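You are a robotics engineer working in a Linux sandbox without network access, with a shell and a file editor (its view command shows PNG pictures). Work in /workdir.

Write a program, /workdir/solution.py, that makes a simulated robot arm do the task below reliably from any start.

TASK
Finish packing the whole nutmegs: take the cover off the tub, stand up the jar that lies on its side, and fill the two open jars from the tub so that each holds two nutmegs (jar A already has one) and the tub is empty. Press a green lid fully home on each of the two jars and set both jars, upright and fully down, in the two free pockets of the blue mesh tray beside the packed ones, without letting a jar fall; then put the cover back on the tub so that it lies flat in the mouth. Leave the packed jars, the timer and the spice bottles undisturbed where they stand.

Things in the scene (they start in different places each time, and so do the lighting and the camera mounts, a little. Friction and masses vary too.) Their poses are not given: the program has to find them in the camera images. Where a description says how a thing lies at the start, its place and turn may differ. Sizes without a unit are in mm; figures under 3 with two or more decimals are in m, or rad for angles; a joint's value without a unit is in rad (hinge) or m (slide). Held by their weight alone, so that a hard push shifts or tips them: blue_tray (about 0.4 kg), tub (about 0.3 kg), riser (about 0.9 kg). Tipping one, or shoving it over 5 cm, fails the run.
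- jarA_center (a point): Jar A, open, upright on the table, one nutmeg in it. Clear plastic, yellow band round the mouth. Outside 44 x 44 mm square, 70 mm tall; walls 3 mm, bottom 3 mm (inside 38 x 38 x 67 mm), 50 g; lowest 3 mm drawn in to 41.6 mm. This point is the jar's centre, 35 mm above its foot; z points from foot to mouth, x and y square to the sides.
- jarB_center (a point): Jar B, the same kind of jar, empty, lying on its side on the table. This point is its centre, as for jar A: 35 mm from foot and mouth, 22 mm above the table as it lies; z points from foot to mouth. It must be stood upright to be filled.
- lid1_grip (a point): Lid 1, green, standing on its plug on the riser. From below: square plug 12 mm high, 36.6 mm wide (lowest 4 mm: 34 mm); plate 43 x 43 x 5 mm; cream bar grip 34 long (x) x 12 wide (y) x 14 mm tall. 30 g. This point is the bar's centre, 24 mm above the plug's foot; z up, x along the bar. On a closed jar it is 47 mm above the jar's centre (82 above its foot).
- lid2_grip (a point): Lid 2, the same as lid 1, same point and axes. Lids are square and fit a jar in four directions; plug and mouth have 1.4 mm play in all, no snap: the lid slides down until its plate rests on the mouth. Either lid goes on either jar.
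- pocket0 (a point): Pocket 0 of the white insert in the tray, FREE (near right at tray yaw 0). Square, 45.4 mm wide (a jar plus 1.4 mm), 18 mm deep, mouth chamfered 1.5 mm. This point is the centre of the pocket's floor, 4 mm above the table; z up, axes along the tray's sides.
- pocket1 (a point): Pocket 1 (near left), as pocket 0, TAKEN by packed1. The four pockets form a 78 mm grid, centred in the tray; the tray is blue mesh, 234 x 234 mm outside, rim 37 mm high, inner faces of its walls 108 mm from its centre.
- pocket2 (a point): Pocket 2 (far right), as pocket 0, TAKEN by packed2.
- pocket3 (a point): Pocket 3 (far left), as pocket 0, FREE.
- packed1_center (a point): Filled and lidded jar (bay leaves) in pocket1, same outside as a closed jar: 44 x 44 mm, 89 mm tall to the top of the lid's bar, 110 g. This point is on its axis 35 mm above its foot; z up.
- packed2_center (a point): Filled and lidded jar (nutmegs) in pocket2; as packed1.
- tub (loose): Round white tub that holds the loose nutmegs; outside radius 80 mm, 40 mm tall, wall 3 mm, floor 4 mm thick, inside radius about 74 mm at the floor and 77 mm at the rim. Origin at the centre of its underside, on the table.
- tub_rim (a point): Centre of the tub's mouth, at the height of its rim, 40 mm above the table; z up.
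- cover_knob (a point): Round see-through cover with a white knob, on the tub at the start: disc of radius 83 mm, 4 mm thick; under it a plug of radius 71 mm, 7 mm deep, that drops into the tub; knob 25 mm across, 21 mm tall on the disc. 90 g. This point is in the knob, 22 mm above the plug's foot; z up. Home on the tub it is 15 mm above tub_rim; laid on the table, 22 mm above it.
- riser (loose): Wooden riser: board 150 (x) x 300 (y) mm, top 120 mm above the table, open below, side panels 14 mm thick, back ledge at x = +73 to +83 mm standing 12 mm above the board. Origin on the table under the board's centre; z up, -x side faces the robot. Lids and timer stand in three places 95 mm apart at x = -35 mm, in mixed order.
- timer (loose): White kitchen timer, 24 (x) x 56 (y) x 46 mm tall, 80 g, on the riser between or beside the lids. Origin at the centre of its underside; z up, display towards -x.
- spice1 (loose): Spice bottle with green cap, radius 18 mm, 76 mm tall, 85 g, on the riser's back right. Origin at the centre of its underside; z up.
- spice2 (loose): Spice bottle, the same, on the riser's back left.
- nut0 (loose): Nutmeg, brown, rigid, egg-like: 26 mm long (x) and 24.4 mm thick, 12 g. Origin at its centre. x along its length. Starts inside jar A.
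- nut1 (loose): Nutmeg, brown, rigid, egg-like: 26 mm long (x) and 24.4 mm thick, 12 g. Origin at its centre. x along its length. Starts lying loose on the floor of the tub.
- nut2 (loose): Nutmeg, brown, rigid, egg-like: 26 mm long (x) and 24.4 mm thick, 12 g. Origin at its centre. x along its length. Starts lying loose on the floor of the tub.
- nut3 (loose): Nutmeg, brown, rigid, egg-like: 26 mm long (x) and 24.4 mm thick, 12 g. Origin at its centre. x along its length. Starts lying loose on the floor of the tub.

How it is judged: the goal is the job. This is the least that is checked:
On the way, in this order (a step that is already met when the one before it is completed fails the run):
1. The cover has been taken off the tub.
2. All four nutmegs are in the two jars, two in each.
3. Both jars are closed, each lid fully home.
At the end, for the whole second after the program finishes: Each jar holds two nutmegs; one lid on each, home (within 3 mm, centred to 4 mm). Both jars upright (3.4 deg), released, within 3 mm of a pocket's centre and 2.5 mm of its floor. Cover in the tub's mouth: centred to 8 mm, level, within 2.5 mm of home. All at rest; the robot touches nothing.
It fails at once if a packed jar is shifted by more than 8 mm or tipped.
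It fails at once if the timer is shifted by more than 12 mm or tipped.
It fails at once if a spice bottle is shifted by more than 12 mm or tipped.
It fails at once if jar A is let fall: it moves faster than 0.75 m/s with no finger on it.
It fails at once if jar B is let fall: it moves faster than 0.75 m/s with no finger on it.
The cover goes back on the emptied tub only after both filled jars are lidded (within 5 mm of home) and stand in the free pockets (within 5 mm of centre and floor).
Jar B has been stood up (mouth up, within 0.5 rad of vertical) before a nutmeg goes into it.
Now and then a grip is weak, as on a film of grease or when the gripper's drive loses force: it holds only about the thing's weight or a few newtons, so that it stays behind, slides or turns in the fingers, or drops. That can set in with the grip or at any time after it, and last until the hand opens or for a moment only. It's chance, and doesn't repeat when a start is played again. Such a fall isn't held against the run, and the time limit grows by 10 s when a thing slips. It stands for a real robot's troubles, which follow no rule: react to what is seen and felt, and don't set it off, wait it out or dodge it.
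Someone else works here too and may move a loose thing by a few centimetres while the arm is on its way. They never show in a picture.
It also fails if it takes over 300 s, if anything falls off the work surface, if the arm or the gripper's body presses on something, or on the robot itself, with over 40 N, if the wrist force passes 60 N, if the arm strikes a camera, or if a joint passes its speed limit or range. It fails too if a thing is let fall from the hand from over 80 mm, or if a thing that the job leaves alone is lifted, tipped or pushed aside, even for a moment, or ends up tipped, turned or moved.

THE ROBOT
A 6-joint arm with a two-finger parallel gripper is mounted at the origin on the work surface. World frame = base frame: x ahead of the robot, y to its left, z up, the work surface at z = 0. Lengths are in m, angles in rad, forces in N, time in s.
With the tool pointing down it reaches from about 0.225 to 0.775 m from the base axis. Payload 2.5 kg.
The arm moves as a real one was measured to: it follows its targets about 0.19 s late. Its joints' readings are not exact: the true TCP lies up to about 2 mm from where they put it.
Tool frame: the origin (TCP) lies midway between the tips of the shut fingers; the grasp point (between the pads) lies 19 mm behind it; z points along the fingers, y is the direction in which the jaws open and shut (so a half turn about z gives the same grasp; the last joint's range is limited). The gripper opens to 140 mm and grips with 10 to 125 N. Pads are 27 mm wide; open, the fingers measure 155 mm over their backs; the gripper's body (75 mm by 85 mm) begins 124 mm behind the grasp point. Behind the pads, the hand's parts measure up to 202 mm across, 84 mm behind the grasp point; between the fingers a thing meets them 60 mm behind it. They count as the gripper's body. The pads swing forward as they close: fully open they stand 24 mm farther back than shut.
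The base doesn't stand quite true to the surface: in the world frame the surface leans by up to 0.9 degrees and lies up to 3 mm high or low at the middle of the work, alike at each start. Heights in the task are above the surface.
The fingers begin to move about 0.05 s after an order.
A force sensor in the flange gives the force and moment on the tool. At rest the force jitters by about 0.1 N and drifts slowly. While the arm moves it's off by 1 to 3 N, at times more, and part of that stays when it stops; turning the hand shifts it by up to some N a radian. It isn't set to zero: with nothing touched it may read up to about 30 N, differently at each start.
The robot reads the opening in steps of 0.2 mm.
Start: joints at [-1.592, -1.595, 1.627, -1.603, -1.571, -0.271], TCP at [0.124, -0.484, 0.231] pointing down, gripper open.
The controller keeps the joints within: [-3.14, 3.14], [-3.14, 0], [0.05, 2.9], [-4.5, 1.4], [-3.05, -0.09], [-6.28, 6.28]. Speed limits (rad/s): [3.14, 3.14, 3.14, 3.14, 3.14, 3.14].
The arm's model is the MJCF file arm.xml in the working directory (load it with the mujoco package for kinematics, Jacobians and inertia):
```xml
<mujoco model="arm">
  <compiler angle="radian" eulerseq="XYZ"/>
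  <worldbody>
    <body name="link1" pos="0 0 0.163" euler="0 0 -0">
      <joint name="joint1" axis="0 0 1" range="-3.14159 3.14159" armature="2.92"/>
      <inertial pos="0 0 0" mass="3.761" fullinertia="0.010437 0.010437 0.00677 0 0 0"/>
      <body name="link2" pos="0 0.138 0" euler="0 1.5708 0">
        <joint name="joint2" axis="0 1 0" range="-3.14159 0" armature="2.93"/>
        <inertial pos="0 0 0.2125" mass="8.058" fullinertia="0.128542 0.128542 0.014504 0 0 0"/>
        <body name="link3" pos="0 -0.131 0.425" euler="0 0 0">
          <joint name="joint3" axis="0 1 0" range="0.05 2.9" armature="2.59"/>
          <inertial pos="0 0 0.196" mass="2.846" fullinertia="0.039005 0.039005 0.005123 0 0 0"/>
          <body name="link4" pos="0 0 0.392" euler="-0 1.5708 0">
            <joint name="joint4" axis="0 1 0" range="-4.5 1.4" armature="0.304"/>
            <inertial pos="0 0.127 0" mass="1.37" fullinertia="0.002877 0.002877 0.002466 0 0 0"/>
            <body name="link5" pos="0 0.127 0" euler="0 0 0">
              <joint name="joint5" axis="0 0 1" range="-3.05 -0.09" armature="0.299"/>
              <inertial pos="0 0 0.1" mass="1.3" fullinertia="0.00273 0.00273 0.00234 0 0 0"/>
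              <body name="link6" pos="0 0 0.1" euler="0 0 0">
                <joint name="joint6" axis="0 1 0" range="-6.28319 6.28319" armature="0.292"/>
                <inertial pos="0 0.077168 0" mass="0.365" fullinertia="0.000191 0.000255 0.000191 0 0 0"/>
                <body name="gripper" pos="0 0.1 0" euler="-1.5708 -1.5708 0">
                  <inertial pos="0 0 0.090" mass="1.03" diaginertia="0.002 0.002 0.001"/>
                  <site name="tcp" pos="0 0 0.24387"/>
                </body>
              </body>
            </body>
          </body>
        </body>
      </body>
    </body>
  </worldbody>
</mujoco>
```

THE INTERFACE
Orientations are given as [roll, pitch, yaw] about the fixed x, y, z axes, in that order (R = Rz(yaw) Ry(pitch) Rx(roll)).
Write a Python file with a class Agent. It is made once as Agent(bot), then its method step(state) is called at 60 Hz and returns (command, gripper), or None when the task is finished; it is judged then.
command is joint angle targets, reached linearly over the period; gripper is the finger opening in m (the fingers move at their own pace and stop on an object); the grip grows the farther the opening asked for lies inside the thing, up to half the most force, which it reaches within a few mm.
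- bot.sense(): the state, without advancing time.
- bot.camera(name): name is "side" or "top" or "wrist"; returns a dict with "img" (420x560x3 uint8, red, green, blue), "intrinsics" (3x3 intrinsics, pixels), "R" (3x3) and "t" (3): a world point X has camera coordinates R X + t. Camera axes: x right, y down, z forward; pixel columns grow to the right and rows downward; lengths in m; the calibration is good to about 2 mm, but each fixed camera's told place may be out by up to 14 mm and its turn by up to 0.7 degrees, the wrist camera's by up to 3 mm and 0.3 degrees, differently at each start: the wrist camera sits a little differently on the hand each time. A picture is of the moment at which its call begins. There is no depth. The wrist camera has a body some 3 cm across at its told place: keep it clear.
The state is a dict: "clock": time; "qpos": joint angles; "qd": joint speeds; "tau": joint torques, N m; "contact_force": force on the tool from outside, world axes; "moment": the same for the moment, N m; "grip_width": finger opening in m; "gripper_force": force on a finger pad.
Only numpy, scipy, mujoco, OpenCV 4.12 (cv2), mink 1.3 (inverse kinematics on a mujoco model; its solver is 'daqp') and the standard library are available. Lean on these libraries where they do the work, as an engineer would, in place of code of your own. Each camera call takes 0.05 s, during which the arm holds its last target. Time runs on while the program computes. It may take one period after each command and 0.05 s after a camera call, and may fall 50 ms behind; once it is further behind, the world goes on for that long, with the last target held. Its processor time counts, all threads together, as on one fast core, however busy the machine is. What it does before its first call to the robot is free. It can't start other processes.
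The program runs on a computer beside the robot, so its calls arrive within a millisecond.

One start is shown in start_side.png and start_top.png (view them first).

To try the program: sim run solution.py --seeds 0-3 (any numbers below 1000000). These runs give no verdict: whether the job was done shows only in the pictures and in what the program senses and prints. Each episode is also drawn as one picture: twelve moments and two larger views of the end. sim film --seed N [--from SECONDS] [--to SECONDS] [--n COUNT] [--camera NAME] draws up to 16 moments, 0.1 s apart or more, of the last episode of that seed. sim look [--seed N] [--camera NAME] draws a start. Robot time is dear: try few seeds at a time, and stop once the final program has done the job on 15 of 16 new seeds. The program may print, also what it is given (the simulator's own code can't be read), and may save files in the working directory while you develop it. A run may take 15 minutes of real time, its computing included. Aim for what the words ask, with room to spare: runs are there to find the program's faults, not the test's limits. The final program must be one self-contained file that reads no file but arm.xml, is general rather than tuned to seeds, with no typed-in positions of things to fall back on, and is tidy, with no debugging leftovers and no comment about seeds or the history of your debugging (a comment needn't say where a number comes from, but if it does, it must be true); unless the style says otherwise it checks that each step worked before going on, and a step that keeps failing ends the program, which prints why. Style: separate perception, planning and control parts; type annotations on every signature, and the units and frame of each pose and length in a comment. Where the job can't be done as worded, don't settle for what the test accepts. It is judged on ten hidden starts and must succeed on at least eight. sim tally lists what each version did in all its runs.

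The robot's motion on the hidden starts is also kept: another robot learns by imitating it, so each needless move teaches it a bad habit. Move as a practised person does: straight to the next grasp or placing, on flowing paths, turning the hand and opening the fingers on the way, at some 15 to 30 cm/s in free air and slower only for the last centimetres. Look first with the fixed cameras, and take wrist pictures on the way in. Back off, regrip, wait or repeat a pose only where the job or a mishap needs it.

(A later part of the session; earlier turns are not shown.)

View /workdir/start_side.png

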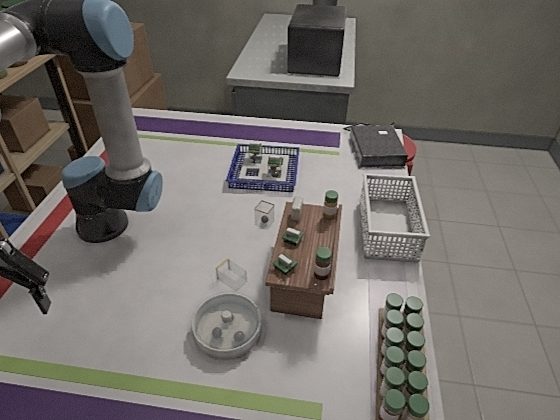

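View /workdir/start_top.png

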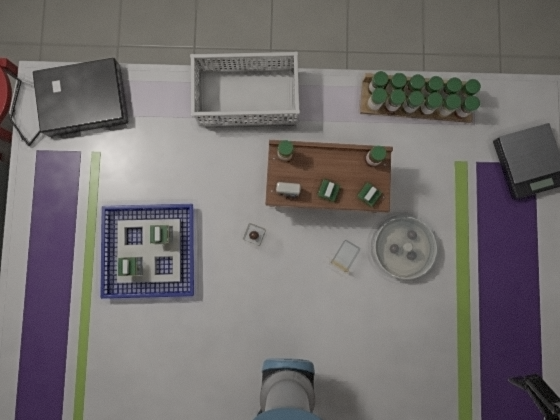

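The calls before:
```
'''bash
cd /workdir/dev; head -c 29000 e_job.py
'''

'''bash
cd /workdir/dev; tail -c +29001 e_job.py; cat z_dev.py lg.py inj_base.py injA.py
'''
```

```text
# ======================================================================================
# The job
# ======================================================================================

@dataclass(frozen=True)
class Approach:
    """The way in to a goal. Lengths in m."""
    enter: float  # above the goal; from here down the hand or its load is among things
    creep: float = 0.0  # this much goes slowly, on until the load touches down
    straight: float = 0.014  # this much more above `enter` is straight down
    looks: tuple[float, ...] = (0.115, 0.028)  # wrist pictures are taken this far before `enter`


@dataclass(frozen=True)
class Grip:
    """How a kind of thing is taken from above. Lengths in m."""
    held: Pose  # the thing's pose in the hand frame
    width: float
    opening: float  # on the way in and out
    enter: float  # the TCP is this far above its grasp when the fingertips are just above the thing
    period: float  # rad of yaw between grasps that are alike


ANY_YAW = np.pi / 12
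KNOB_GRIP = Grip(pose(z=-0.0145), 2 * KNOB_RADIUS, 0.050, 0.024, ANY_YAW)
NUT_GRIP = Grip(pose(z=0.005), 0.0247, 0.040, 0.024, ANY_YAW)
LID_GRIP = Grip(pose(z=-0.0195), BAR_WIDTH, 0.034, 0.018, np.pi)
JAR_GRIP = Grip(pose(z=-0.003), JAR_SIDE, 0.058, 0.056, QUARTER)

FREE_AIR = Approach(0.0, straight=0.0, looks=())
ONTO_TABLE = Approach(0.010, creep=0.005, straight=0.0, looks=())
FEELING_DOWN = Approach(0.016, creep=0.016, straight=0.0, looks=())
TO_LYING_JAR = Approach(0.042)
STANDING_UP = Approach(0.012, creep=0.006, straight=0.0, looks=(0.04,))
OVER_JAR = Approach(0.012)
INTO_JAR = Approach(LID_PLUG + 0.006, creep=LID_PLUG + 0.003, straight=0.06, looks=(0.065, 0.030))
INTO_POCKET = Approach(INSERT_TOP - POCKET_FLOOR + 0.008, creep=INSERT_TOP - POCKET_FLOOR + 0.003,
                       straight=0.02, looks=(0.10, 0.012))
INTO_TUB = Approach(COVER_PLUG + 0.008, creep=COVER_PLUG + 0.003)

SQUEEZE = 0.0024  # m by which the opening asked for lies inside a thing
FIRM = 5.0  # N on a pad: less is a weak grip
BUMP, CONTACT = 15.0, 3.0  # N: a collision on the way, a touch at a creep
OVERSHOOT = 0.003  # m beyond a seat that the hand may go to feel it
SEATED = 0.005  # m: a touch this near the seat is the seat; the lowest ledge to catch on is 8 mm above it
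POCKET_TRIM = pose(y=0.0003)  # m, hand frame: the mean miss, found by feeling the play of jars in their pockets
NUDGES = 0.0011 * np.array([(0, 0), (0, 0), (1, 0), (-1, 0), (0, 1), (0, -1)])  # m, x and y, after each jam
OVERVIEW_HEIGHT = 0.24  # m, of the TCP
TRIES = 8


@dataclass
class Load:
    """The thing in the hand."""
    thing: Thing
    grip: Grip
    held: Pose  # hand frame
    taken_at: Pose  # the hand's pose
    weak: bool = False  # the grip has been felt to give
    unsafe: bool = False  # it is to be put down and taken anew
    jams: int = 0


@dataclass(frozen=True)
class Check:
    """A look at how a step went, taken once the hand has risen to `height` (m) on its next way."""
    height: float
    judge: Callable[[View], None]


class Job:
    """Chooses the next step from what is known of the scene, so a step that went wrong is simply chosen again."""

    def __init__(self, robot: Robot, arm: Arm, cameras: Cameras) -> None:
        self.robot, self.arm, self.cameras = robot, arm, cameras
        self.tracker: Tracker
        self.scene: Scene
        self.load: Load | None = None
        self.check: Check | None = None
        self.free_height = 0.0  # m: the TCP must rise to here before it moves off
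        self.tub_seen = False

    # ---- The order of work ----

    def run(self) -> Steps:
        try:
            self.cameras.calibrate_wrist(self.robot.hand(self.arm.state["qpos"]))
            self.robot.camera_place = self.cameras.mount[:3, 3]
            self.tracker = Tracker(self.cameras)
        except Mishap as mishap:
            return self.say(f"cannot start: {mishap}")
        self.scene = self.tracker.scene
        failures: Counter[str] = Counter()
        while step := self.next_step():
            name, steps = step
            self.say(name)
            try:
                yield from steps
            except Mishap as mishap:
                self.say(f"  {mishap}")
                yield from self.come_to_rest()
                failures[name] += 1
                if failures[name] == TRIES:
                    return self.say(f"giving up: could not {name} in {TRIES} tries, the last because {mishap}")
        self.say("done")

    def next_step(self) -> tuple[str, Steps] | None:
        scene = self.scene
        if self.load and self.load.unsafe:
            return f"put {self.load.thing} down", self.put_down()
        for thing in scene.things():
            if thing.lost and (self.tub_seen or thing not in scene.nuts):
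                return f"find {thing}", self.find(thing)
        if all(jar.pocket is not None for jar in scene.jars):
            if self.load or not scene.cover_home:
                return "put the cover back", self.replace_cover()
            return ("withdraw", self.withdraw()) if self.arm.hand[Z] < self.free_height else None
        if scene.covered:
            return "take the cover off", self.uncover()
        if not self.tub_seen:
            return "look into the tub", self.look_into_tub()
        for jar in scene.jars:
            if jar.lying:
                return f"stand {jar} up", self.stand(jar)
        for jar in sorted(scene.jars, key=lambda jar: jar.nuts):
            if jar.nuts < 2:
                return f"put a nutmeg into {jar}", self.fill(jar)
        jar = min((jar for jar in scene.jars if jar.pocket is None), key=lambda jar: (not jar.closed, jar.nuts, jar.name == "jar A"))
        return (f"set {jar} in the tray", self.stow(jar)) if jar.closed else (f"close {jar}", self.close(jar))

    def say(self, text: str) -> None:
        print(f"{self.arm.state['clock']:6.1f} s  {text}")

    # ---- The steps ----

    def uncover(self) -> Steps:
        scene = self.scene
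        yield from self.take(scene.cover, KNOB_GRIP, self.tracker.see_cover)
        spot = parking_spot(scene)
        yield from self.travel(self.aiming(lambda: spot, ANY_YAW), ONTO_TABLE)
        yield from self.release()
        scene.cover.pose = at(scene.cover.pose, pose())

    def look_into_tub(self) -> Steps:
        self.tracker.see_open_tub(self.cameras.top())
        self.tub_seen = True
        yield

    def stand(self, jar: Jar) -> Steps:
        if self.load and self.load.thing is not jar:
            return (yield from self.put_down())
        if not self.load:
            grasp = yield from lying_grasp_plan(self.robot, self.scene, jar, self.arm.aim)
            if grasp is None:
                return (yield from self.make_room(jar))
            yield from self.take_lying(jar, *grasp)
        load = self.load
        place = yield from standing_place(self.robot, self.scene, jar, self.arm.aim, load.held)
        if place is None:
            load.unsafe = True
            raise Mishap("there is no place to stand it as it is held")
        goal = compose(place, load.held)
        yield from self.travel(lambda: hand_for(goal, load.held), STANDING_UP)
        yield from self.release(JAR_HEIGHT + 0.016 + (PACKED_HEIGHT - JAR_HEIGHT) * jar.closed)
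        jar.pose = at(jar.pose, STANDING) + pose(yaw=jar.pose[YAW])

        def judge(view: View) -> None:
            if fit(view, jar.pose, held_jar_edges, ON_SUPPORT, (8, 4, 2)) is None:
                jar.lost = True
                raise Mishap(f"{jar} does not stand where it was put")

        self.check = Check(self.free_height - 0.005, judge)

    def take_lying(self, jar: Jar, hand: Pose, held: Pose) -> Steps:
        facing = -int(np.sign(held[TILT]))
        gripper = self.robot.hand_solids(JAR_OPENING)

        def aim() -> Pose:
            goal = hand_for(faced(jar.pose, facing, hand[YAW]), held)
            if stride(goal, hand) > 0.08 or Obstacles(scene_solids(self.scene, jar)).gap(gripper, goal) < 0.003:
                raise Mishap(f"{jar} now needs another grasp")
            return goal

        def see(view: View) -> bool:
            for other in self.scene.jars:
                if other is not jar and apart(other.pose, jar.pose) < 0.15:
                    self.tracker.see_jar(view, other)
            return self.tracker.see_jar(view, jar)

        yield from self.travel(aim, TO_LYING_JAR, JAR_OPENING, jar, see)
        jar.pose = faced(jar.pose, facing, hand[YAW])
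        yield from self.close_on(jar, Grip(held, JAR_SIDE, JAR_OPENING, 0.02, 2 * np.pi))

    def make_room(self, lying: Jar) -> Steps:
        """Moves the standing jar away from the lying one, which it keeps the hand from."""
        jar = next((jar for jar in self.scene.jars if not jar.lying and apart(jar.pose, lying.pose) < 0.16), None)
        if jar is None:
            raise Mishap(f"there is no room to take {lying}")
        self.say(f"  {jar} is in the way")
        spot = free_spot(self.scene, jar, jar.pose, 0.06, lying.pose)
        yield from self.take(jar, JAR_GRIP, lambda view: self.tracker.see_jar(view, jar))
        goal = at(spot, STANDING) + pose(yaw=self.arm.aim[YAW])
        yield from self.travel(self.aiming(lambda: goal, QUARTER), ONTO_TABLE)
        yield from self.release()

    def fill(self, jar: Jar) -> Steps:
        scene = self.scene
        nut = self.load.thing if self.load else min(scene.nuts, key=lambda nut: apart(nut.pose, jar.pose))
        yield from self.take(nut, NUT_GRIP, lambda view: self.tracker.see_nut(view, nut))
        over_mouth = pose(z=JAR_HEIGHT + 0.002 + self.load.held[Z])  # the fingertips 2 mm above the rim
        yield from self.travel(self.aiming(lambda: at(jar.pose, over_mouth), ANY_YAW, jar), OVER_JAR, None, jar,
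                               lambda view: self.tracker.see_jar(view, jar))
        yield from self.release(self.arm.hand[Z] + 0.010)
        scene.nuts.remove(nut)
        jar.nuts += 1

        def judge(view: View) -> None:
            if not self.tracker.nut_went_in(view, jar):
                jar.nuts -= 1
                nut.lost = True
                scene.nuts.append(nut)
                raise Mishap(f"the nutmeg is not seen in {jar}")
            print("   brown", self.tracker.last_brown)  #DEV

        self.check = Check(self.free_height - 0.002, judge)

    def close(self, jar: Jar) -> Steps:
        scene = self.scene
        lid = self.load.thing if self.load else min(scene.lids, key=lambda lid: apart(lid.pose, jar.pose))
        yield from self.take(lid, LID_GRIP, lambda view: self.tracker.see_lid(view, lid))
        grasp = self.aiming(lambda: jar.pose, QUARTER, jar, JAR_GRIP)  # the hand is to go on down to the jar
        yield from self.insert(lambda: hand_for(at(jar.pose, STANDING) + LID_HOME + pose(yaw=grasp()[YAW]), self.load.held),
                               INTO_JAR, jar, lambda view: self.tracker.see_jar(view, jar))
        yield from self.release(0.0, JAR_GRIP.opening)
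        scene.lids.remove(lid)
        jar.closed = True

    def stow(self, jar: Jar) -> Steps:
        scene = self.scene
        if not self.load and apart(self.arm.aim, jar.pose) < 0.004 and self.tracker.see_jar(self.look(), jar):
            hand = hand_for(turned(jar.pose, self.arm.aim[YAW], QUARTER), JAR_GRIP.held)
            if stride(hand, pose(*self.arm.aim[:2], hand[Z], self.arm.aim[YAW])) < 0.006:
                yield from self.travel(lambda: hand, FREE_AIR, JAR_GRIP.opening)
                yield from self.close_on(jar, JAR_GRIP)
            else:
                self.free_height = jar.pose[Z] - JAR_GRIP.held[Z] + JAR_GRIP.enter
        yield from self.take(jar, JAR_GRIP, lambda view: self.tracker.see_jar(view, jar))
        free = [k for k in range(len(FREE_POCKETS)) if all(other.pocket != k for other in scene.jars)]
        pocket = max(free, key=lambda k: apart(scene.in_tray(FREE_POCKETS[k]), jar.pose))
        aim = self.aiming(lambda: scene.in_tray(FREE_POCKETS[pocket]), QUARTER)
        yield from self.insert(lambda: compose(aim(), POCKET_TRIM), INTO_POCKET, scene.tray, self.tracker.see_tray)
        yield from self.release()
        jar.pocket = pocket
        jar.pose[Z] = POCKET_FLOOR + JAR_HEIGHT / 2

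        def judge(view: View) -> None:
            if not self.tracker.see_jar(view, jar, 0.02) or scene.pocket_at(jar.pose) != pocket:
                jar.pocket, jar.lost = None, True
                raise Mishap(f"{jar} is not down in its pocket")

        self.check = Check(self.free_height - 0.01, judge)

    def replace_cover(self) -> Steps:
        scene = self.scene
        yield from self.take(scene.cover, KNOB_GRIP, self.tracker.see_cover)
        short = yield from self.travel(self.aiming(lambda: at(scene.tub.pose, COVER_HOME), ANY_YAW), INTO_TUB,
                                       None, scene.tub, self.tracker.see_tub)
        yield from self.release(self.arm.hand[Z] + 0.05)
        scene.cover.pose = scene.cover_at(scene.cover.pose)
        if abs(short) > 0.002:
            scene.cover.lost = True
            raise Mishap("the cover was not felt to seat in the tub")

    def withdraw(self) -> Steps:
        clear = pose(*self.arm.aim[:2], self.free_height + 0.003, *self.arm.aim[3:])
        yield from self.travel(lambda: clear, FREE_AIR)

    # ---- Putting mishaps right ----

    def come_to_rest(self) -> Steps:
        self.arm.stop()
        for count in range(40):
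            yield
            if count > 6 and self.arm.arrived and np.linalg.norm(self.arm.push) < CONTACT:
                break

    def put_down(self) -> Steps:
        """Sets the load back where it was taken, or else on the nearest free place, to be taken anew."""
        load, arm, thing = self.load, self.arm, self.load.thing
        load.weak = load.unsafe = True
        view, _ = self.cameras.wrist(arm.width)
        if thing.name not in ("nutmeg", "cover") and (seen := in_hand(view, thing, load.held)) is not None:
            load.held = seen
        now = compose(arm.aim, load.held)
        if stride(arm.aim, load.taken_at) < 0.06:
            goal = thing.pose
        else:
            lie = pose(z=NUT_RADIUS) if thing.name == "nutmeg" else pose()
            if isinstance(thing, Jar):
                lie = STANDING if abs(load.held[TILT]) < 1.0 else pose(z=JAR_SIDE / 2, tilt=np.sign(load.held[TILT]) * QUARTER)
            goal = at(free_spot(self.scene, thing, now, COVER_RADIUS if thing is self.scene.cover else 0.04), lie)
        self.free_height = 0.0
        hand = hand_for(pose(*goal[:3], now[YAW], goal[TILT]), load.held)
        yield from self.travel(lambda: hand, FEELING_DOWN)
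        yield from self.release(0.0)
        thing.pose, thing.lost = pose(*thing.pose[:2], goal[Z], now[YAW], goal[TILT]), True
        self.free_height = hand[Z] + (JAR_GRIP.enter if isinstance(thing, Jar) else load.grip.enter)

    def find(self, thing: Thing) -> Steps:
        """Looks for a thing from where the hand is, then from above it, then with the overhead camera."""
        scene, arm, tracker, guess = self.scene, self.arm, self.tracker, thing.pose
        if tracker.see_lost(self.look(), thing, 0.08):
            return
        jar = scene.jar_under(guess, 0.03) if thing in scene.nuts else None
        for back, side in ((0.05, 0.0), (0.0, 0.0) if thing in scene.nuts else (0.13, 0.08)):
            viewpoint = compose(pose(*guess[:2], OVERVIEW_HEIGHT, arm.aim[YAW]), pose(-back, side))
            if not back:
                viewpoint = pose(0.25, np.copysign(0.32, -guess[Y] - 0.1), OVERVIEW_HEIGHT, arm.aim[YAW])
            viewpoint[:2] *= np.clip(apart(viewpoint, pose()), NEAREST + 0.05, FARTHEST - 0.08) / apart(viewpoint, pose())
            yield from self.travel(lambda: viewpoint, FREE_AIR)
            if tracker.see_lost(self.look(), thing, 0.18):
                return
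            if thing in scene.nuts and thing in tracker.see_nuts(self.cameras.top(), WORK_CENTRE, WORK_REACH):
                return
            if jar and tracker.see_jar(view := self.look(), jar) and tracker.nut_went_in(view, jar):
                self.say(f"  it is nowhere but in {jar}")
                scene.nuts.remove(thing)
                jar.nuts += 1
                return
        raise Mishap(f"{thing} is nowhere to be seen")

    # ---- Gripping ----

    def take(self, thing: Thing, grip: Grip, see: Callable[[View], bool]) -> Steps:
        """Takes a thing from above, unless it is in the hand already."""
        if self.load is None:
            yield from self.travel(self.aiming(lambda: thing.pose, grip.period, thing, grip),
                                   Approach(grip.enter), grip.opening, thing, see)
            yield from self.close_on(thing, grip)

    def close_on(self, thing: Thing, grip: Grip) -> Steps:
        """Closes the fingers, feels that they hold the thing and notes how it sits in them."""
        arm = self.arm
        arm.opening = grip.width - SQUEEZE
        self.free_height = arm.hand[Z] + grip.enter
        widths: deque[float] = deque(maxlen=3)
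        for _ in range(24):
            yield
            widths.append(arm.width)
            if arm.squeeze > FIRM and np.ptp(widths) < 0.0003 and abs(arm.width - grip.width) < 0.004:
                break
        else:
            yield from self.open_to(grip.opening)
            thing.lost = True
            raise Mishap(f"the fingers have no firm hold of {thing}")
        print("   grip", round(arm.width * 1000, 1), round(arm.squeeze, 1))  #DEV
        seen = relative(arm.hand, pose(*thing.pose[:3], arm.hand[YAW]))
        self.load = load = Load(thing, grip, pose(seen[X], 0.0, seen[Z], 0.0, grip.held[TILT]), arm.hand)
        self.free_height = arm.hand[Z] + min(grip.enter, 0.02)
        if grip is JAR_GRIP:  # a jar can stay behind between the pads without their feeling it
            self.check = Check(arm.hand[Z] + 0.009, lambda view: None)

    def release(self, free_height: float | None = None, opening: float | None = None) -> Steps:
        """Lets the load go. The TCP is then to rise to `free_height` (m) before it moves off."""
        load, self.load = self.load, None
        load.thing.pose = compose(self.arm.hand, load.held)
        self.free_height = self.arm.hand[Z] + load.grip.enter if free_height is None else free_height
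        yield from self.open_to(opening or load.grip.opening)

    def open_to(self, opening: float) -> Steps:
        self.arm.opening = opening
        for _ in range(30):
            yield
            if self.arm.width > opening - 0.004:
                break

    def insert(self, aim: Callable[[], Pose], approach: Approach, target: Thing, see: Callable[[View], bool]) -> Steps:
        """Presses the load into a close fit; if it catches on the way, the next try comes in a little aside."""
        load = self.load
        nudge = pose(*NUDGES[load.jams % len(NUDGES)])
        short = yield from self.travel(lambda: compose(aim(), nudge), approach, None, target, see)
        if short > SEATED:
            load.jams += 1
            self.free_height = self.arm.hand[Z] - short + approach.enter
            raise Mishap(f"{load.thing} caught {short * 1000:.0f} mm above its seat")

    # ---- Moving ----

    def aiming(self, goal: Callable[[], Pose], period: float, target: Thing | None = None,
               grip: Grip | None = None) -> Callable[[], Pose]:
        """A function for the hand pose that has a thing, held by `grip` or else the load, at `goal()`. Of the turns
        by `period` (rad) it takes a near one with room from all but the target, and keeps it while there is room."""
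        chosen: Pose | None = None

        def aim() -> Pose:
            nonlocal chosen
            held, opening = (grip.held, grip.opening) if grip else (self.load.held, self.load.grip.opening)
            obstacles = Obstacles(scene_solids(self.scene, target, self.load and self.load.thing))
            upright = goal() if period > ANY_YAW or abs(goal()[TILT]) > 0.05 else pose(*goal()[:3])
            choices = hands_round(upright, held, period, self.arm.aim if chosen is None else chosen)
            chosen = clearest(choices, self.robot.hand_solids(opening), obstacles, 0.008 if chosen is None else 0.003)
            return chosen

        return aim

    def travel(self, aim: Callable[[], Pose], approach: Approach, opening: float | None = None,
               target: Thing | None = None, see: Callable[[View], bool] | None = None) -> Steps:
        """Takes the hand to `aim()`, which follows what `see` makes of the target in the pictures taken on
        the way, and sets the fingers to `opening` (m). Returns how far (m) above the aim the load touched down."""
        arm = self.arm
        opening = opening or arm.opening
        beyond = OVERSHOOT if approach.creep else 0.0
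        entry = approach.enter + beyond

        def surroundings() -> tuple[list[Solid], Obstacles]:
            load = solids_of(self.load.thing, self.load.held) if self.load else []
            return (self.robot.hand_solids(max(opening, arm.opening)) + load,
                    Obstacles([*scene_solids(self.scene, self.load and self.load.thing), TABLE]))

        def follow(path: Path) -> None:
            arm.follow(path, approach.creep + beyond, 1.7 * beyond)

        def plan() -> None:
            end, leave = goal - beyond * UP, max(self.free_height - arm.aim[Z], 0.0)
            if stride(pose(*arm.aim[:2], end[Z], *arm.aim[3:]), end) < 0.006 and not (see and leave):
                follow(Path(np.array([arm.aim, end])))
            else:
                follow(route(arm.aim, end, leave, entry + approach.straight, *surroundings()))

        goal, looks = aim(), list(approach.looks)
        plan()
        for _ in range(round(15 / PERIOD)):
            if arm.arrived:
                return -beyond
            arm.pace = arm.LIFT if self.check and self.load else arm.CRUISE
            if arm.hand[Z] >= self.free_height - 0.001:
                arm.opening, self.free_height = opening, 0.0
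            to_go = arm.remaining + arm.lag - entry
            if self.check and arm.hand[Z] >= self.check.height:
                view, judge, self.check = self.look(), self.check.judge, None
                judge(view)
            elif looks and to_go <= looks[0] and not self.free_height:
                looks = [distance for distance in looks if distance < to_go]
                view = self.look()
                if see and not see(view):
                    print("   look", round(to_go * 1000), False)  #DEV
                    if not looks:
                        target.lost, self.free_height = True, goal[Z] + approach.enter
                        raise Mishap(f"{target} is not where it was")
                before, goal = goal, aim()
                change, room = stride(before, goal), max(arm.remaining - entry, 0.0)
                print("   look", round(to_go * 1000), np.round((goal - before) * 1000, 1))  #DEV
                begin = arm.travelled
                path = arm.path.bent(begin, begin + min(max(0.6 * room, 0.003 + 2 * change), arm.remaining), goal - beyond * UP)
                if change > 0.005 + 0.5 * room or (change > 0.008 and shortfalls(path, 0.0, path.length - entry, *surroundings())[1].max() > 0.004):
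                    print("   replan")  #DEV
                    looks = list(approach.looks[-1:])
                    plan()
                else:
                    follow(path)
            felt = CONTACT if arm.remaining < approach.creep + beyond - 0.001 else BUMP
            if approach.creep and to_go < 0.015 and arm.push[Z] > felt:
                arm.halt()
                print("   touch", np.round((arm.hand - goal) * 1000, 1))  #DEV
                return arm.hand[Z] - goal[Z]
            self.watch()
            yield
        raise Mishap("the hand does not get there")

    def look(self) -> View:
        """A wrist picture in the table frame, the hand and its load hidden. Checks on a lid or jar in the hand."""
        view, hand = self.cameras.wrist(self.arm.width)
        if load := self.load:
            if load.thing.name not in ("nutmeg", "cover"):
                self.review_load(view)
            for solid in solids_of(load.thing, load.held)[-1:]:
                view.hide(apply(solid.frame, box_corners(-solid.half - 0.001, solid.half + 0.001)))
        view.rebase(hand)
        return view

    def review_load(self, view: View) -> None:
        """Takes note of the load's sliding in the fingers; just after the lift, or if it has turned, that is a mishap."""
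        load = self.load
        seen = in_hand(view, load.thing, load.held)
        if seen is load.held:
            if load.grip is JAR_GRIP:
                print("   band", round(band_offset(view, load.held) * 1000, 2))  #DEV
                load.held = load.held + pose(0.3 * band_offset(view, load.held))
            return
        print("   in hand", seen, load.held)  #DEV
        load.unsafe = seen is None or stride(self.arm.hand, load.taken_at) < 0.04
        turn = np.inf if seen is None else abs(seen[TILT] - load.held[TILT])
        load.held = load.held if seen is None else seen
        if load.unsafe or turn > 0.1:
            raise Mishap(f"{load.thing} has moved in the fingers")
        self.say(f"  {load.thing} has slid in the fingers")

    def watch(self) -> None:
        """Raises a mishap if the hand has bumped into something, or its grip has given."""
        arm, load = self.arm, self.load
        if np.linalg.norm(arm.push) > BUMP:
            arm.halt()
            self.free_height = arm.hand[Z] + 0.03
            raise Mishap("the hand bumped into something")
        if load is None or arm.squeeze > FIRM:
            return
        if arm.squeeze < 1.0 and arm.width < arm.opening + 0.0003:
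            self.load, self.check, arm.opening = None, None, load.grip.opening
            load.thing.pose, load.thing.lost = self.fallen(load), True
            stayed = stride(arm.hand, load.taken_at) < 0.05
            self.free_height = load.taken_at[Z] + load.grip.enter if stayed else load.thing.pose[Z] + 0.065
            raise Mishap(f"{load.thing} slipped out")
        if not load.weak:
            load.weak = True
            turning = abs(load.held[TILT]) > 0.1 and stride(arm.hand, load.taken_at) > 0.04
            if arm.remaining > 0.13 and not turning:
                load.unsafe = True
                raise Mishap(f"the grip on {load.thing} has gone weak")

    def fallen(self, load: Load) -> Pose:
        """A guess at where a load that has just slipped out lies."""
        if stride(self.arm.hand, load.taken_at) < 0.035:
            return load.thing.pose
        below = compose(self.arm.hand, load.held)
        if load.thing is self.scene.cover:
            return self.scene.cover_at(below)
        return pose(*below[:2], load.thing.pose[Z] if isinstance(load.thing, Jar) else self.scene.floor_at(below), below[YAW])


class Agent:
    def __init__(self, bot: Any) -> None:
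        robot = Robot()
        self.arm = Arm(robot, bot.sense())
        self.job = Job(robot, self.arm, Cameras(bot))
        self.steps = self.job.run()

    def step(self, state: dict[str, Any]) -> tuple[Array, float] | None:
        """Joint targets (rad) and finger opening (m) for the next period, or None when the job is over."""
        self.arm.sense(state)
        try:
            next(self.steps)
        except StopIteration:
            return None
        return self.arm.command()
```

```text

import os as _os, pickle as _pk, time as _time, traceback as _tb
np.set_printoptions(precision=4, suppress=True, linewidth=170)
_Agent = Agent
class _Bot:
    def __init__(s, bot): s.bot, s.f, s.agent = bot, None, None
    def sense(s): return s.bot.sense()
    def camera(s, name):
        c = s.bot.camera(name)
        if s.f is None:
            fn = f"dev/logs/{int(c['img'].sum())}.pkl"; s.f = open(fn, 'wb'); print('LOG', fn)
        j = s.agent.job
        _pk.dump(('pic', dict(c, name=name, st=s.agent.arm.state, load=j.load and (j.load.thing.name, j.load.held),
                 scene=[(t.name, t.pose) for t in j.scene.things()] if hasattr(j, 'scene') else None)), s.f); s.f.flush()
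        return c
class Agent(_Agent):
    def __init__(s, bot):
        s.b = _Bot(bot); s.b.agent = s; super().__init__(s.b)
    def step(s, st):
        t = _time.process_time()
        try: r = super().step(st)
        except Exception: print(_tb.format_exc()); r = None
        a = s.arm
        if s.b.f: _pk.dump(('st', np.r_[st['clock'], a.hand, a.aim, st['contact_force'], st['moment'], st['grip_width'], st['gripper_force'], a.opening, _time.process_time() - t, st['qpos'], a.push]), s.b.f); s.b.f.flush()
        return r
from tl import *
def load(s):
    f=open(f'/workdir/dev/logs/s{s}.pkl','rb'); pics=[]; st=[]
    try:
        while True:
            k,v=pickle.load(f); (pics if k=='pic' else st).append(v)
    except (EOFError,pickle.UnpicklingError): pass
    return pics,np.array(st)
def sheet(pics,t0=0,t1=999,cols=5,out='/workdir/dev/m.png',crop=None,f=None):
    ims=[]
    for i,c in enumerate(pics):
        if t0<=c['st']['clock']<=t1:
            im=c['img'].copy()
            if crop: im=im[crop[1]:crop[3],crop[0]:crop[2]].copy()
            cv2.putText(im,f"{i} {c['st']['clock']:.1f}",(4,18),0,.6,(255,255,0),1); ims.append(im)
    mont(ims,out,cols,f or 1900/cols/ims[0].shape[1])
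def plot(L,t0,t1,out='/workdir/dev/m2.png'):
    L=L[(L[:,0]>=t0)&(L[:,0]<=t1)]; v=np.r_[0,np.linalg.norm(np.diff(L[:,1:4],axis=0),axis=1)/np.diff(L[:,0])]
    rows=[('speed',[v]),('z',[L[:,3],L[:,8]]),('yaw,tilt',[L[:,4],L[:,5]]),('push',[L[:,-3],L[:,-2],L[:,-1]]),('width',[L[:,17],L[:,19]]),('gforce',[L[:,18]])]
    W,H=1800,170; im=np.full((H*len(rows)+20,W,3),255,np.uint8)
    x=(L[:,0]-L[0,0])/(L[-1,0]-L[0,0])*(W-1)
    for t in np.arange(np.ceil(L[0,0]),L[-1,0],max(1,int((L[-1,0]-L[0,0])/25))):
        u=int((t-L[0,0])/(L[-1,0]-L[0,0])*(W-1)); cv2.line(im,(u,0),(u,H*len(rows)),(225,225,225)); cv2.putText(im,f'{t:.0f}',(u,H*len(rows)+15),0,.45,(0,0,0))
    for k,(n,ys) in enumerate(rows):
        lo,hi=min(y.min() for y in ys),max(y.max() for y in ys)
        for y,c in zip(ys,[(255,0,0),(0,150,0),(0,0,255)]): cv2.polylines(im,[np.c_[x,H*(k+1)-5-(y-lo)/(hi-lo+1e-9)*(H-15)].astype(np.int32)],False,c,1,cv2.LINE_AA)
        cv2.putText(im,f'{n} {lo:.3f}..{hi:.3f}',(4,H*k+14),0,.5,(0,0,0))
    cv2.imwrite(out,im)
class V:
    def __init__(s,seed):
        s.p,s.L=load(seed); c=s.p[0]; import os
        m=mujoco.MjModel.from_xml_path('/workdir/arm.xml'); d=mujoco.MjData(m); d.qpos[:]=c['st']['qpos']; mujoco.mj_kinematics(m,d)
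        c['fk']=(d.site_xpos[0].copy(),d.site_xmat[0].reshape(3,3).copy()); s.told=np.linalg.inv(hand(c))@cam(c); s.mount=np.linalg.inv(matrix(calib(c)))@s.told
    def inhand(s,i):
        c=s.p[i]; v=View(c['img'],c['intrinsics'],s.mount)
        for lo,hi in finger_boxes(c['st']['grip_width']): v.hide(box_corners(lo-.001,hi+.001))
        return v
    def H(s,i): return cam(s.p[i])@np.linalg.inv(s.told)
    def view(s,i):
        v=s.inhand(i); v.rebase(s.H(i)); return v
    def thing(s,i,n): return [p for k,p in s.p[i]['scene'] if k==n]
def zoom(v,segs,p,f=4,h=55,at=None):
    im=draw(v,segs,p,f); u=(v.project(p[:3] if at is None else at)*f).astype(int); H=h*f; im=np.pad(im,((H,H),(H,H),(0,0))); u=np.clip(u,0,[560*f,420*f]); return im[u[1]:u[1]+2*H,u[0]:u[0]+2*H]
Template.last=None; fit.last=(np.zeros((0,2)),)
def scene_of(a,i):
    S_=a.p[i]['scene']; T=lambda n:[Thing(k,p.copy()) for k,p in S_ if k==n]
    sc=Scene(T('tray')[0],T('riser')[0],T('timer')[0],T('tub')[0],T('cover')[0],[Jar(k,p.copy(),closed=True) for k,p in S_ if k.startswith('jar')],T('lid'),T('nutmeg'))
    t=Tracker.__new__(Tracker); t.scene=sc; t.aligned=True; return t

_say = Job.say
def say(self, text):
    if not text.startswith(' '): self.cur = text
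    _say(self, text)
Job.say = say
_A2 = Agent
class Agent(_A2):
    until = -1
    def step(s, st):
        r = super().step(st)
        if r is None: return r
        j, a = s.job, s.arm
        if j.load and st['clock'] > s.until + .5:
            for k, (name, cond) in enumerate(FAULTS):
                if name in j.cur and cond(j, a, stride(a.hand, j.load.taken_at)):
                    print(f"{st['clock']:6.1f} INJECT drop", name, a.hand); FAULTS.pop(k); s.until = st['clock'] + .2; s.w = a.width + .004; break
        return (r[0], s.w) if st['clock'] < s.until else r

_say = Job.say
def say(self, text):
    if not text.startswith(' '): self.cur = text
    _say(self, text)
Job.say = say
_A2 = Agent
class Agent(_A2):
    until = -1
    def step(s, st):
        r = super().step(st)
        if r is None: return r
        j, a = s.job, s.arm
        if j.load and st['clock'] > s.until + .5:
            for k, (name, cond) in enumerate(FAULTS):
                if name in j.cur and cond(j, a, stride(a.hand, j.load.taken_at)):
                    print(f"{st['clock']:6.1f} INJECT drop", name, a.hand); FAULTS.pop(k); s.until = st['clock'] + .2; s.w = a.width + .004; break
        return (r[0], s.w) if st['clock'] < s.until else r
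FAULTS = [('take the cover', lambda j,a,d: apart(a.hand, j.scene.tub.pose) > .10),
          ('stand jar', lambda j,a,d: d > .10),
          ('nutmeg into jar B', lambda j,a,d: a.hand[Z] > .045),
          ('close jar B', lambda j,a,d: d > .001),
          ('set jar B', lambda j,a,d: d > .001),
          ('close jar A', lambda j,a,d: a.remaining < .02 and d > .05),
          ('cover back', lambda j,a,d: apart(a.hand, j.scene.tub.pose) < .05)]
```

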